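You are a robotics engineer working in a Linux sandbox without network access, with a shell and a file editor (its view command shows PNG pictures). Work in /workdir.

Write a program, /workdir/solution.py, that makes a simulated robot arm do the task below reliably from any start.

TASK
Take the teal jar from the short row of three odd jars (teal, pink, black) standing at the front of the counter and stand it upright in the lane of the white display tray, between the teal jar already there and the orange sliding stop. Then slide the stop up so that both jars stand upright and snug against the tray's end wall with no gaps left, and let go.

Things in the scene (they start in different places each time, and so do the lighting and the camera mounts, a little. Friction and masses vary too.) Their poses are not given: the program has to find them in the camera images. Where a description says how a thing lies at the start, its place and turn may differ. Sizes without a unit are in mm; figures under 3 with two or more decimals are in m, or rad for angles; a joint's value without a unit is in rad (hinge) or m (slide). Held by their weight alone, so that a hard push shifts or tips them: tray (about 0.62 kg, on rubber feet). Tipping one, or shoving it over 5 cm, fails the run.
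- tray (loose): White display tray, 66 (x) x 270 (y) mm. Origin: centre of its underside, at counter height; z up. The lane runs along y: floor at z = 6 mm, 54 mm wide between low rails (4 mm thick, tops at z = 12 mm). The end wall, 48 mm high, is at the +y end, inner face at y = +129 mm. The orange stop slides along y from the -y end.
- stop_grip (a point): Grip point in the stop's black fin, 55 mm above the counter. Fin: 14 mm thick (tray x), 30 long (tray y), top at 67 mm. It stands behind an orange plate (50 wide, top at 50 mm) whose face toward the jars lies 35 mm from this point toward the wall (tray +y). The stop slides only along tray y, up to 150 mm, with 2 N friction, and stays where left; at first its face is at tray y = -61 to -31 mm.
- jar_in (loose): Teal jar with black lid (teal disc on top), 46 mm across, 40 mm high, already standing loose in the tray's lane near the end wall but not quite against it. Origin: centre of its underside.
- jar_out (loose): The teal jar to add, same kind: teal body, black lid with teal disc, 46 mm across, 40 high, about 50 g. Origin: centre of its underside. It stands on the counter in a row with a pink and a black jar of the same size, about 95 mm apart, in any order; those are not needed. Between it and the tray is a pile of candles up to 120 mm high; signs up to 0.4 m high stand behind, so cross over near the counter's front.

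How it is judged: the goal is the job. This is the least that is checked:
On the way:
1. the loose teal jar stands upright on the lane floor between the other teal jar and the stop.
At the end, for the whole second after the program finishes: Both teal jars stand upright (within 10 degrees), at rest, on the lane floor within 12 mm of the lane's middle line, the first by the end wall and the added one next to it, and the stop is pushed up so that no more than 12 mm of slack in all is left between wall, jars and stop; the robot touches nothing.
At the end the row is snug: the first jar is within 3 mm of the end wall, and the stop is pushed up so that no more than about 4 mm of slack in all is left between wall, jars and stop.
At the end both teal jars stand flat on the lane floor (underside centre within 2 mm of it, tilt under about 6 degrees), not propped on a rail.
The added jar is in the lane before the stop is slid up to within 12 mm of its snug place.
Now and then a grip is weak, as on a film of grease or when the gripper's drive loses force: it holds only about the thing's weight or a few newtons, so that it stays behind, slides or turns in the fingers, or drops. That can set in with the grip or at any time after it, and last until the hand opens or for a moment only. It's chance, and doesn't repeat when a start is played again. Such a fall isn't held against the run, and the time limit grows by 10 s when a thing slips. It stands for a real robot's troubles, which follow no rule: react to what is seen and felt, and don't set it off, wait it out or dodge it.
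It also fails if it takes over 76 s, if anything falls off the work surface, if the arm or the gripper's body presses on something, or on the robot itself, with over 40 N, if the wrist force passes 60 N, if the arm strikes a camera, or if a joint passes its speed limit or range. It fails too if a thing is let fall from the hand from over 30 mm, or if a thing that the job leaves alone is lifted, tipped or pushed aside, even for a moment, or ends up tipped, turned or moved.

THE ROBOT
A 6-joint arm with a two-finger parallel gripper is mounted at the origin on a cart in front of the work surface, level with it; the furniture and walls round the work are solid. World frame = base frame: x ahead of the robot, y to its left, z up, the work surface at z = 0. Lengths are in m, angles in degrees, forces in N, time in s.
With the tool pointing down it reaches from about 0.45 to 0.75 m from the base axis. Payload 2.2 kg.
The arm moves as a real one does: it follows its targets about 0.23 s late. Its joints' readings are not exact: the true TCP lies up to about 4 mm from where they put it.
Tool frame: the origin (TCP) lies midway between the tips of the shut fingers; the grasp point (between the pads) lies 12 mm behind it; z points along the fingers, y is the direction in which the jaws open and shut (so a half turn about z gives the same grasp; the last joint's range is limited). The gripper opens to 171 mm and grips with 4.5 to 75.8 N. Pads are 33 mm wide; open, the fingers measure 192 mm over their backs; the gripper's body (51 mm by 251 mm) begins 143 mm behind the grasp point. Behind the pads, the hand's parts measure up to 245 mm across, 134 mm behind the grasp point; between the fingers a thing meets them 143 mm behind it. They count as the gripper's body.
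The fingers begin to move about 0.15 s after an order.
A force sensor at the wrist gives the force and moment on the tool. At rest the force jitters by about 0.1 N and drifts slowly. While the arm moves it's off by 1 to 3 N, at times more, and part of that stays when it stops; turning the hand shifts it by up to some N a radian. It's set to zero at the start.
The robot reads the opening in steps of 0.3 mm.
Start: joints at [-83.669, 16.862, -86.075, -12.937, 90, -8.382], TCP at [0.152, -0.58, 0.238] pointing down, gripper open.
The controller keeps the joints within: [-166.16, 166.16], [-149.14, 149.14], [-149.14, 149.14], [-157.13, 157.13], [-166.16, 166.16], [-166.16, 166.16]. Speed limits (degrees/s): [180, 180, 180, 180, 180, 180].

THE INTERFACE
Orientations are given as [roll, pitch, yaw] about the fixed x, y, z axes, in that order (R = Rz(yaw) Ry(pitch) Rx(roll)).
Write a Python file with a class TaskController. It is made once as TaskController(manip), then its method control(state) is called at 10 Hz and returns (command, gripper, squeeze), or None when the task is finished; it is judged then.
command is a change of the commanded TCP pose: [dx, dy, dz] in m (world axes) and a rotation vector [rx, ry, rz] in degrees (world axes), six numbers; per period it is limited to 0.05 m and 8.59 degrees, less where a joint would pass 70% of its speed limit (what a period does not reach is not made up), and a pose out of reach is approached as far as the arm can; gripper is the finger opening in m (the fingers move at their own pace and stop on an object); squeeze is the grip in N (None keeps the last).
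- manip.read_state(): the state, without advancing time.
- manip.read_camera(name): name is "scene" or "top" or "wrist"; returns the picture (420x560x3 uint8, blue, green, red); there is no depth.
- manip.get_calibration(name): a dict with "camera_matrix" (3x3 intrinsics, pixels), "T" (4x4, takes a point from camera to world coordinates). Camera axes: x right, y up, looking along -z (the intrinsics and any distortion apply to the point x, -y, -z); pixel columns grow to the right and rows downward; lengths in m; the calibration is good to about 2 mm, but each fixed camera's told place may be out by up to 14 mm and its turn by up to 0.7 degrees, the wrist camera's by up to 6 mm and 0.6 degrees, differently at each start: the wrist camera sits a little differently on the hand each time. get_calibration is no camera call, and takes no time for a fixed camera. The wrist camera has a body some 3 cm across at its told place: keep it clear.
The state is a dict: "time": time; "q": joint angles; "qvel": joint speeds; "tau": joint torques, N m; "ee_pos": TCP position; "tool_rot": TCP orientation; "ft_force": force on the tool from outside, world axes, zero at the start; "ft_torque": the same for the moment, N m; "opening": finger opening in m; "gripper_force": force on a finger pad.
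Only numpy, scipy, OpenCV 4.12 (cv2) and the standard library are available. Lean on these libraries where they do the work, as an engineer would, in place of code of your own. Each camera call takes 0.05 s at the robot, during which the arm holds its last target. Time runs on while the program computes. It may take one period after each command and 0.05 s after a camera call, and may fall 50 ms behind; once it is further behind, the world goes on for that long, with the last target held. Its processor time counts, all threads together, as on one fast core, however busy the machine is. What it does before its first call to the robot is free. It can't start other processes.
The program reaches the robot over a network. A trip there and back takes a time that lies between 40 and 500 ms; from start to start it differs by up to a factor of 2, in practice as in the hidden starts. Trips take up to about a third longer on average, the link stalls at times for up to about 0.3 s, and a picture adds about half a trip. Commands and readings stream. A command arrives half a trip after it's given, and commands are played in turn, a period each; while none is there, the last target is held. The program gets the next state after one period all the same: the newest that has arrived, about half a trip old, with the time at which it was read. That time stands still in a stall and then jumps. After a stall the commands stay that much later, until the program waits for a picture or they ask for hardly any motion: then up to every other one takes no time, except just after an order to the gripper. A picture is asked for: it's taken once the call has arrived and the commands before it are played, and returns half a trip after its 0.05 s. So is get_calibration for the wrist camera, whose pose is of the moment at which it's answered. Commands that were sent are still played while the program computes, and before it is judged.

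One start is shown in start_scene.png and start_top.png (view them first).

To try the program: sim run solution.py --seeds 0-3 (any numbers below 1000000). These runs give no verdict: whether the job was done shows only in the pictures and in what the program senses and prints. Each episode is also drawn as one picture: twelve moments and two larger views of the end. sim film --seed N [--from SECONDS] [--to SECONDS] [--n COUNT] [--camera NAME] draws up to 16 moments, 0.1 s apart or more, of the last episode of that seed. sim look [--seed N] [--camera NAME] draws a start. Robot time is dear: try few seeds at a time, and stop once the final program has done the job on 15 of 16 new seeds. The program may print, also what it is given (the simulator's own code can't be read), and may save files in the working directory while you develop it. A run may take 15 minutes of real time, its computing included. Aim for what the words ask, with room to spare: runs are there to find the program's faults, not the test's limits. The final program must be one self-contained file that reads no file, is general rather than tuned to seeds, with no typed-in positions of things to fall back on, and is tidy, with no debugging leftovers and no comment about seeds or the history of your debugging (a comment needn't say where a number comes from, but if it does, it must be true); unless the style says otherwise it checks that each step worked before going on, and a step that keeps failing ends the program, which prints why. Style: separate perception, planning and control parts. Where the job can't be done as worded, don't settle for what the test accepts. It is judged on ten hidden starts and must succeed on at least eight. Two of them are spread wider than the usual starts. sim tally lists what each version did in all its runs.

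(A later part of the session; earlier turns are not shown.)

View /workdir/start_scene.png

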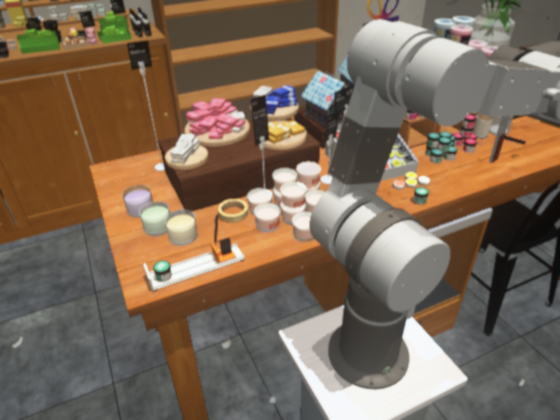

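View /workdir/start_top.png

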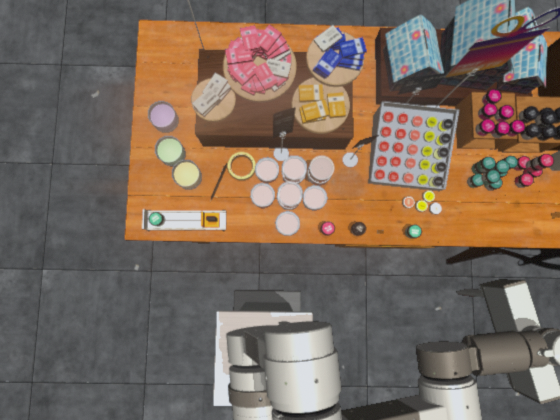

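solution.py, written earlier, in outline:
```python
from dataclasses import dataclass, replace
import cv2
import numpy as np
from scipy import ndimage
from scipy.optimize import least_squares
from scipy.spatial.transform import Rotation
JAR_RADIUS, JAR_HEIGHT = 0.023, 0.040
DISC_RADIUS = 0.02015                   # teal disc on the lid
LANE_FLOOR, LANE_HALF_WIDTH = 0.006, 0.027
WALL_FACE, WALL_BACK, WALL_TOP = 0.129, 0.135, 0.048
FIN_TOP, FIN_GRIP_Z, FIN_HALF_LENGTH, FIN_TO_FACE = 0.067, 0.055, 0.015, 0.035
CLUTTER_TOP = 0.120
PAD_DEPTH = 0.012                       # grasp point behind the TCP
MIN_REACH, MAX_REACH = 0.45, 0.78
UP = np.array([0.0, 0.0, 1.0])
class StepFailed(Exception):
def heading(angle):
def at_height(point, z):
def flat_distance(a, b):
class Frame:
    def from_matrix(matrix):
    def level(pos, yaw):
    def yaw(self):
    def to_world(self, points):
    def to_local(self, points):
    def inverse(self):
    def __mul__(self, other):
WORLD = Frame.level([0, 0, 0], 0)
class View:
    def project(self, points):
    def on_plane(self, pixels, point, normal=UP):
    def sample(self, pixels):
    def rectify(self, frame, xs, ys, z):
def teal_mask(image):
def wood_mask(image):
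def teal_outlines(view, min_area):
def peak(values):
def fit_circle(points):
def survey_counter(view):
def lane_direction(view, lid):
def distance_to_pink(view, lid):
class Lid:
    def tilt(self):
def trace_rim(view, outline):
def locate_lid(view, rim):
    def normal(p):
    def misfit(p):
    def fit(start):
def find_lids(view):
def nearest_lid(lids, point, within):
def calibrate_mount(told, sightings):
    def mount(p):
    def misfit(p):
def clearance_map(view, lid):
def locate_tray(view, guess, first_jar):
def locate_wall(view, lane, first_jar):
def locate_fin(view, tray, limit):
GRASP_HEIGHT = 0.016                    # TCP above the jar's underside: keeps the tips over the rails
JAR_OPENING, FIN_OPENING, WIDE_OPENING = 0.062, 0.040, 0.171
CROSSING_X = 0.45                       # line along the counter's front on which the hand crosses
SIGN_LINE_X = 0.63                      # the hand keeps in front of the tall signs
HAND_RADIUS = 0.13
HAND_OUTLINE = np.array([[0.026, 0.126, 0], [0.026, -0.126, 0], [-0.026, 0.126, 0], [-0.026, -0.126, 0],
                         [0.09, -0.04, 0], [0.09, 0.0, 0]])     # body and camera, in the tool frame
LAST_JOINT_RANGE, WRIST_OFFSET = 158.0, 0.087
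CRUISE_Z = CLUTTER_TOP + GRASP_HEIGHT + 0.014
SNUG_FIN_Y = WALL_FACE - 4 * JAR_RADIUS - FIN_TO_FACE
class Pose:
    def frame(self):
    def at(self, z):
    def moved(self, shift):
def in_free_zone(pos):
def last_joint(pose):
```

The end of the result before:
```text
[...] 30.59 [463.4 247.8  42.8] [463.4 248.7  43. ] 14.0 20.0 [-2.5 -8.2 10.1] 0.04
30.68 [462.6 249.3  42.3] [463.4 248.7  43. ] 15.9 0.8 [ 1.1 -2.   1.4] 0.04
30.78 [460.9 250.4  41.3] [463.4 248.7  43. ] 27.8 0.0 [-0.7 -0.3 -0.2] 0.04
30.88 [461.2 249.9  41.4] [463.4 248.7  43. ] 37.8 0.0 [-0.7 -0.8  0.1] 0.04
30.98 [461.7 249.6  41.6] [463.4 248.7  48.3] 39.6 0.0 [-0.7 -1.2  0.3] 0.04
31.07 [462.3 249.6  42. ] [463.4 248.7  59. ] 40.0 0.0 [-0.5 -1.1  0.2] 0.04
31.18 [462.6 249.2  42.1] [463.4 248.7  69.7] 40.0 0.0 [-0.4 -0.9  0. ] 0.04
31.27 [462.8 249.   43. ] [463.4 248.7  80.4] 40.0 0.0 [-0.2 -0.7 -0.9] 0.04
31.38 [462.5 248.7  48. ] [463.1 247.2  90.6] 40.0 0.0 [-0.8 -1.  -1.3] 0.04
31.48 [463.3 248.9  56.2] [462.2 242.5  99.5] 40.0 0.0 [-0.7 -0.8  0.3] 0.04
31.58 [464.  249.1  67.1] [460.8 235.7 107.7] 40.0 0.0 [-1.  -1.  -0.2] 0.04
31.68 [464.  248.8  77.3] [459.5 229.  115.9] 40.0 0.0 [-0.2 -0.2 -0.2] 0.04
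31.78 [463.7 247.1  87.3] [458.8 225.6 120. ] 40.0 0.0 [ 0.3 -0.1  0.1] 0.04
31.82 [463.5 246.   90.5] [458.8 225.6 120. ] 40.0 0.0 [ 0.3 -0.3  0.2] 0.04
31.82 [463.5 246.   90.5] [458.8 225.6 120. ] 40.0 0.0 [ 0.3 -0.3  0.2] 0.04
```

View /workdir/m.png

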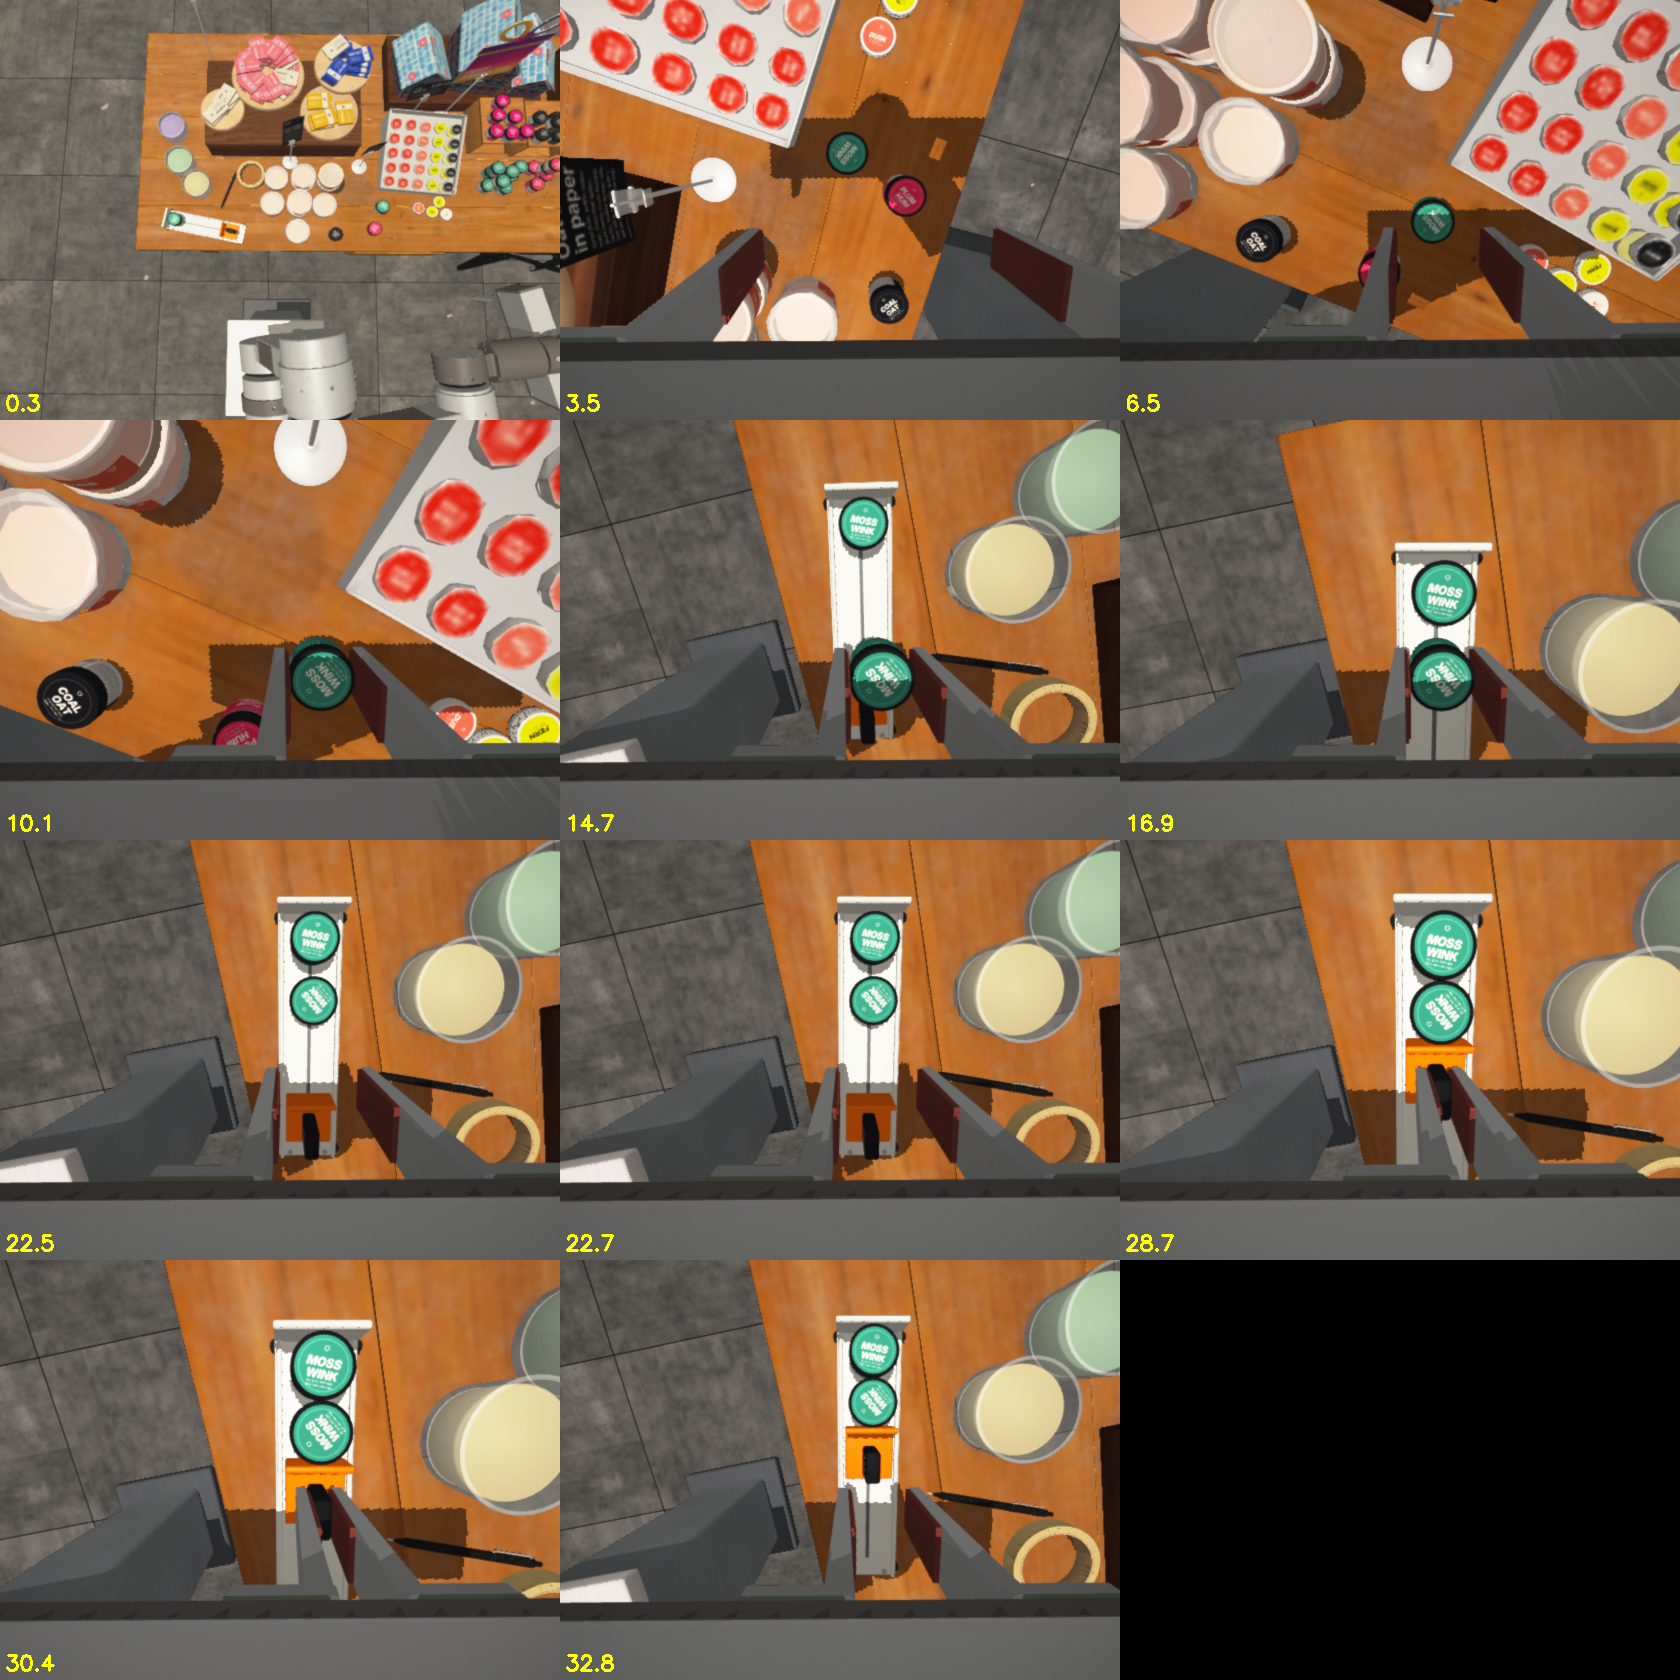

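```bash
cd /workdir; for s in 7 39 20 23 4 28; do sim run dev/logged.py --seeds $s; done
```

```text
seed 7: ran (35.41 s)
  peaks (forces smoothed over 0.04 s; joint_speed as a share of its limit): {'wrist_N': 11.52, 'joint_speed': 0.36}
  printed:
    [22.0] down 12.348968239556436 [2.4529 1.0101 0.6425]
    [25.0] fin -0.09222251950204373 (np.float64(0.006249999999999999), 0.01262787713568269) [0.0025 0.0412 0.046 ]
    [30.5] gaps [3.6268 0.2787] 2.0409655862697003 [0.4484 0.1803 0.    ]
    [31.7] gaps [-0.5175  0.2299] 3.937891313320629 [0.4484 0.1808 0.    ]
    [34.1] end [0.    0.268] -0.09670443832873743 [0.4484 0.181  0.    ]
    [34.1] log 91989 mount corr [ 1.7515  1.0151 -0.4918]
seed 7 drawn, picture: /workdir/pics/film_4_7.png
1 run
seed 39: ran (8.53 s)
  peaks (forces smoothed over 0.04 s; joint_speed as a share of its limit): {'wrist_N': 0.98, 'joint_speed': 0.39}
  printed:
    [7.2] Stopped: the wrist camera does not show the teal jar where it was expected.
    [7.2] log 91980 mount corr [0. 0. 0.]
seed 39 drawn, picture: /workdir/pics/film_5_39.png
1 run
seed 20: ran (33.72 s)
  peaks (forces smoothed over 0.04 s; joint_speed as a share of its limit): {'wrist_N': 10.81, 'joint_speed': 0.38}
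  printed:
    [20.2] down 10.949049993974686 [2.029  0.9576 0.3278]
    [23.0] fin -0.07750039207242664 (np.float64(0.01875000000000001), 0.012787618727385451) [0.0019 0.0285 0.0458]
    [28.3] gaps [4.3998 0.2816] 1.8813890926150643 [0.4405 0.2203 0.    ]
    [29.9] gaps [-0.3111  0.2707] 4.9544423550362335 [0.4405 0.2203 0.    ]
    [32.4] end [-0.25    0.3058] -0.5433462448417997 [0.4405 0.2205 0.    ]
    [32.4] log 91970 mount corr [ 1.5248 -0.2173  0.6239]
seed 20 drawn, picture: /workdir/pics/film_6_20.png
1 run
seed 23: ran (34.39 s)
  peaks (forces smoothed over 0.04 s; joint_speed as a share of its limit): {'wrist_N': 19.57, 'joint_speed': 0.39}
  printed:
    [20.9] down 6.798044447095533 [ 1.0018  0.7621 -0.4483]
    [23.9] fin -0.07618339449167252 (np.float64(0.0062500000000000125), 0.01209925006289237) [0.0015 0.0417 0.0457]
    [29.1] gaps [4.163 0.289] 2.370807320942431 [0.4528 0.3066 0.    ]
    [30.5] gaps [-0.2997  0.2231] 7.619702496405011 [0.4528 0.3067 0.    ]
    [33.0] end [-0.      0.2954] 0.06361690908671114 [0.4529 0.3073 0.    ]
    [33.0] log 91960 mount corr [ 2.8126 -0.7794  3.7126]
seed 23 drawn, picture: /workdir/pics/film_7_23.png
1 run
seed 4: ran (5.6 s)
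  peaks (forces smoothed over 0.04 s; joint_speed as a share of its limit): {'wrist_N': 1.28, 'joint_speed': 0.2}
  printed:
    [4.2] Stopped: there is no room for the fingers round the jar.
    [4.2] log 91962 mount corr [0. 0. 0.]
seed 4 drawn, picture: /workdir/pics/film_8_4.png
1 run
seed 28: ran (31.42 s, 0.12 s of it while the program computed)
  peaks (forces smoothed over 0.04 s; joint_speed as a share of its limit): {'wrist_N': 15.3, 'joint_speed': 0.38}
  printed:
    [18.7] down 0.13499556289111903 [ 0.0415  0.1676 -1.47  ]
    [21.3] fin -0.0846823854893446 (np.float64(0.01500000000000002), 0.012174580323159455) [0.0007 0.0329 0.0447]
    [26.6] gaps [5.8673 0.057 ] 2.523804543885417 [0.4804 0.3248 0.    ]
    [27.9] gaps [-0.809  -0.0018] 6.210092062453943 [0.4806 0.3253 0.    ]
    [30.0] end [-0.25    0.0739] -0.8221451491117332 [0.4808 0.3264 0.    ]
    [30.0] log 91937 mount corr [-2.1158  1.8349 -1.4694]
seed 28 drawn, picture: /workdir/pics/film_9_28.png
1 run
```

```bash
cd /workdir; cat > dev/lib.py <<'E'
import sys,pickle,time,glob; sys.path.insert(0,'/workdir')
from solution import *
np.set_printoptions(precision=2,suppress=True,linewidth=150)
def load(k):
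    S,L=pickle.load(open(k if k.endswith('pkl') else f'/workdir/d/run_{k}.pkl','rb')); V=[]
    for n,im,st,m,K in S:
        tool=Frame(st['ee_pos'],Rotation.from_euler('xyz',st['tool_rot'],degrees=True))
        if n=='wrist': V.append(View(im.astype('f4'),K,tool*Frame(m[0],Rotation.from_quat(m[1])),tool))
        else: V.append(View(im.astype('f4'),K['camera_matrix'],Frame.from_matrix(K['T'])))
    return V,S,L
E
cat > dev/t2.py <<'E'
from lib import *
out=[]
for k in ('91980','91962','91989'):
    V,S,L=load(k); tray,j=survey_counter(V[0]); v=V[1]; lid=nearest_lid(find_lids(v),j,.06)
    c=clearance_map(v,lid); o=np.arange(.11,-.11,-.0005); X,Y=np.meshgrid(o,o,indexing='ij')
    d=c(np.c_[X.ravel(),Y.ravel(),0*X.ravel()]+at_height(lid.centre,0)).reshape(X.shape)[:420]
    r=v.rectify(Frame.level(at_height(lid.centre,0),0),o,o,0)[:420]; r[d<0]=r[d<0]*.5+[120,0,0]
    print(k,lid.centre,[(y,round(finger_clearance(Pose(lid.centre,y),c)*1e3)) for y in range(0,180,10)])
    out.append(np.hstack([v.image,r,V[min(2,len(V)-1)].image]))
cv2.imwrite('m.png',np.vstack(out).astype('u1'))
E
python3 dev/t2.py
```

View /workdir/m.png

```text
91980 [ 0.5  -0.21  0.04] [(0, -25), (10, -16), (20, -9), (30, -2), (40, 4), (50, 11), (60, 14), (70, 7), (80, 1), (90, -6), (100, -13), (110, -22), (120, -25), (130, -25), (140, -25), (150, -24), (160, -25), (170, -25)]
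91962 [ 0.46 -0.16  0.03] [(0, -18), (10, -18), (20, -20), (30, -17), (40, -13), (50, -10), (60, -17), (70, -20), (80, -18), (90, -17), (100, -18), (110, -20), (120, -18), (130, -13), (140, -9), (150, -15), (160, -20), (170, -18)]
91989 [ 0.57 -0.3   0.04] [(0, 10), (10, 4), (20, 7), (30, 7), (40, 6), (50, 5), (60, 2), (70, -2), (80, -3), (90, -4), (100, -3), (110, -4), (120, -3), (130, -3), (140, -4), (150, -1), (160, 7), (170, 14)]
```

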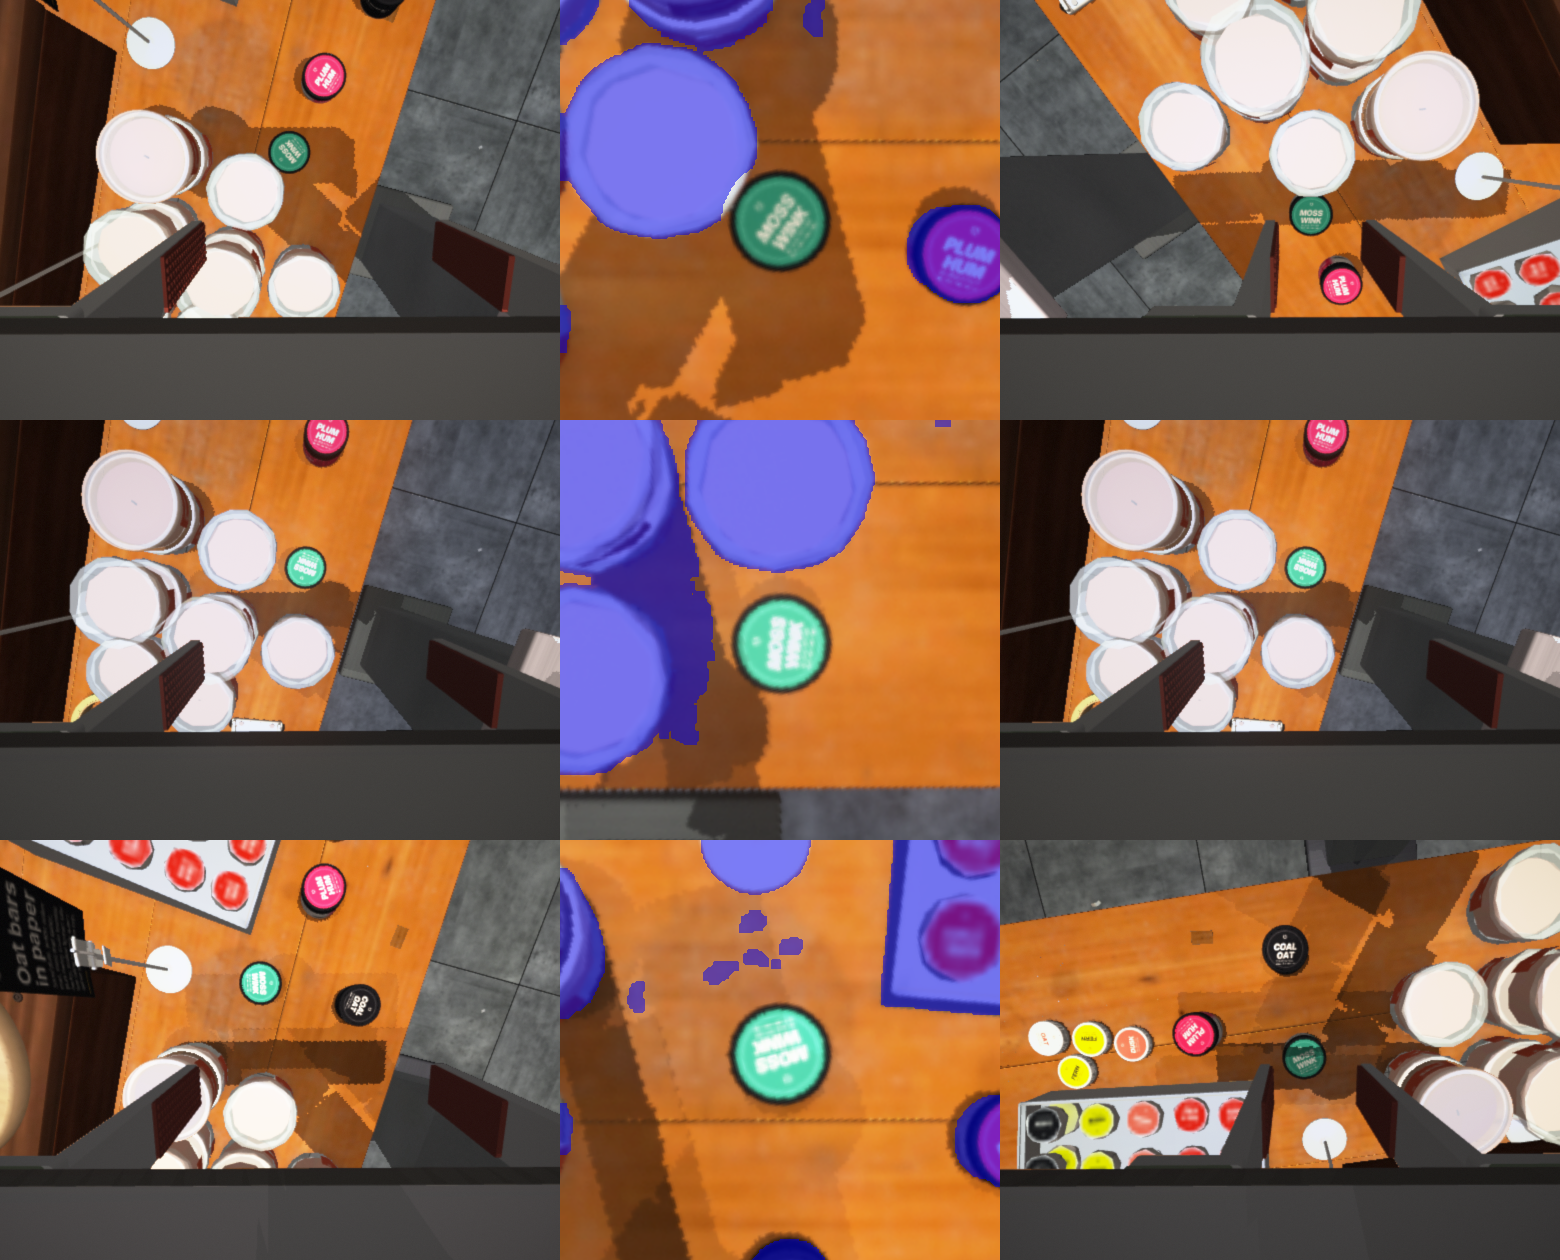

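```bash
cd /workdir; cat > dev/t3.py <<'E'
from lib import *
out=[]
for k in ('91980','91962','91989','91970','91960'):
    V,S,L=load(k); v=V[1]; m=v.tool.inverse()*v.camera; print(k,m.pos*1e3,np.degrees(m.rot.as_matrix()[:,2]))
    b,g,r=cv2.split(np.log(v.image+4))
    f=lambda a,lo,hi:cv2.applyColorMap(np.clip((a-lo)/(hi-lo)*255,0,255).astype('u1'),cv2.COLORMAP_TURBO)
    out.append(np.hstack([v.image,f(r-g,0,1),f(g-b,0,1.5)])[:330])
cv2.imwrite('m.png',np.vstack(out).astype('u1'))
V,S,L=load('91980'); v=V[2]
for o in teal_outlines(v,300):
    r=trace_rim(v,o); print(cv2.boundingRect(o),None if r is None else len(r))
    im=cv2.resize(v.image[180:250,275:345],None,fx=10,fy=10,interpolation=cv2.INTER_NEAREST)
    for p in o[:,0]: cv2.circle(im,tuple(((p-[275,180]+.5)*10).astype(int)),2,(255,0,0),-1)
    if r is not None:
        for p in r: cv2.circle(im,tuple(((p-[275,180]+.5)*10).astype(int)),3,(0,0,255),-1)
    cv2.imwrite('m2.png',im)
E
python3 dev/t3.py
```

View /workdir/m.png

View /workdir/m2.png

```text
91980 [  69.2   -23.11 -238.19] [ 11.25   0.05 -56.18]
91962 [  69.2   -23.17 -238.2 ] [ 11.25   0.05 -56.18]
91989 [  69.2   -23.11 -238.19] [ 11.25   0.05 -56.18]
91970 [  69.2   -23.15 -238.19] [ 11.25   0.05 -56.18]
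91960 [  69.2   -23.15 -238.19] [ 11.25   0.05 -56.18]
(291, 197, 40, 37) None
[ WARN:0@0.616] global loadsave.cpp:1063 imwrite_ Unsupported depth image for selected encoder is fallbacked to CV_8U.
```

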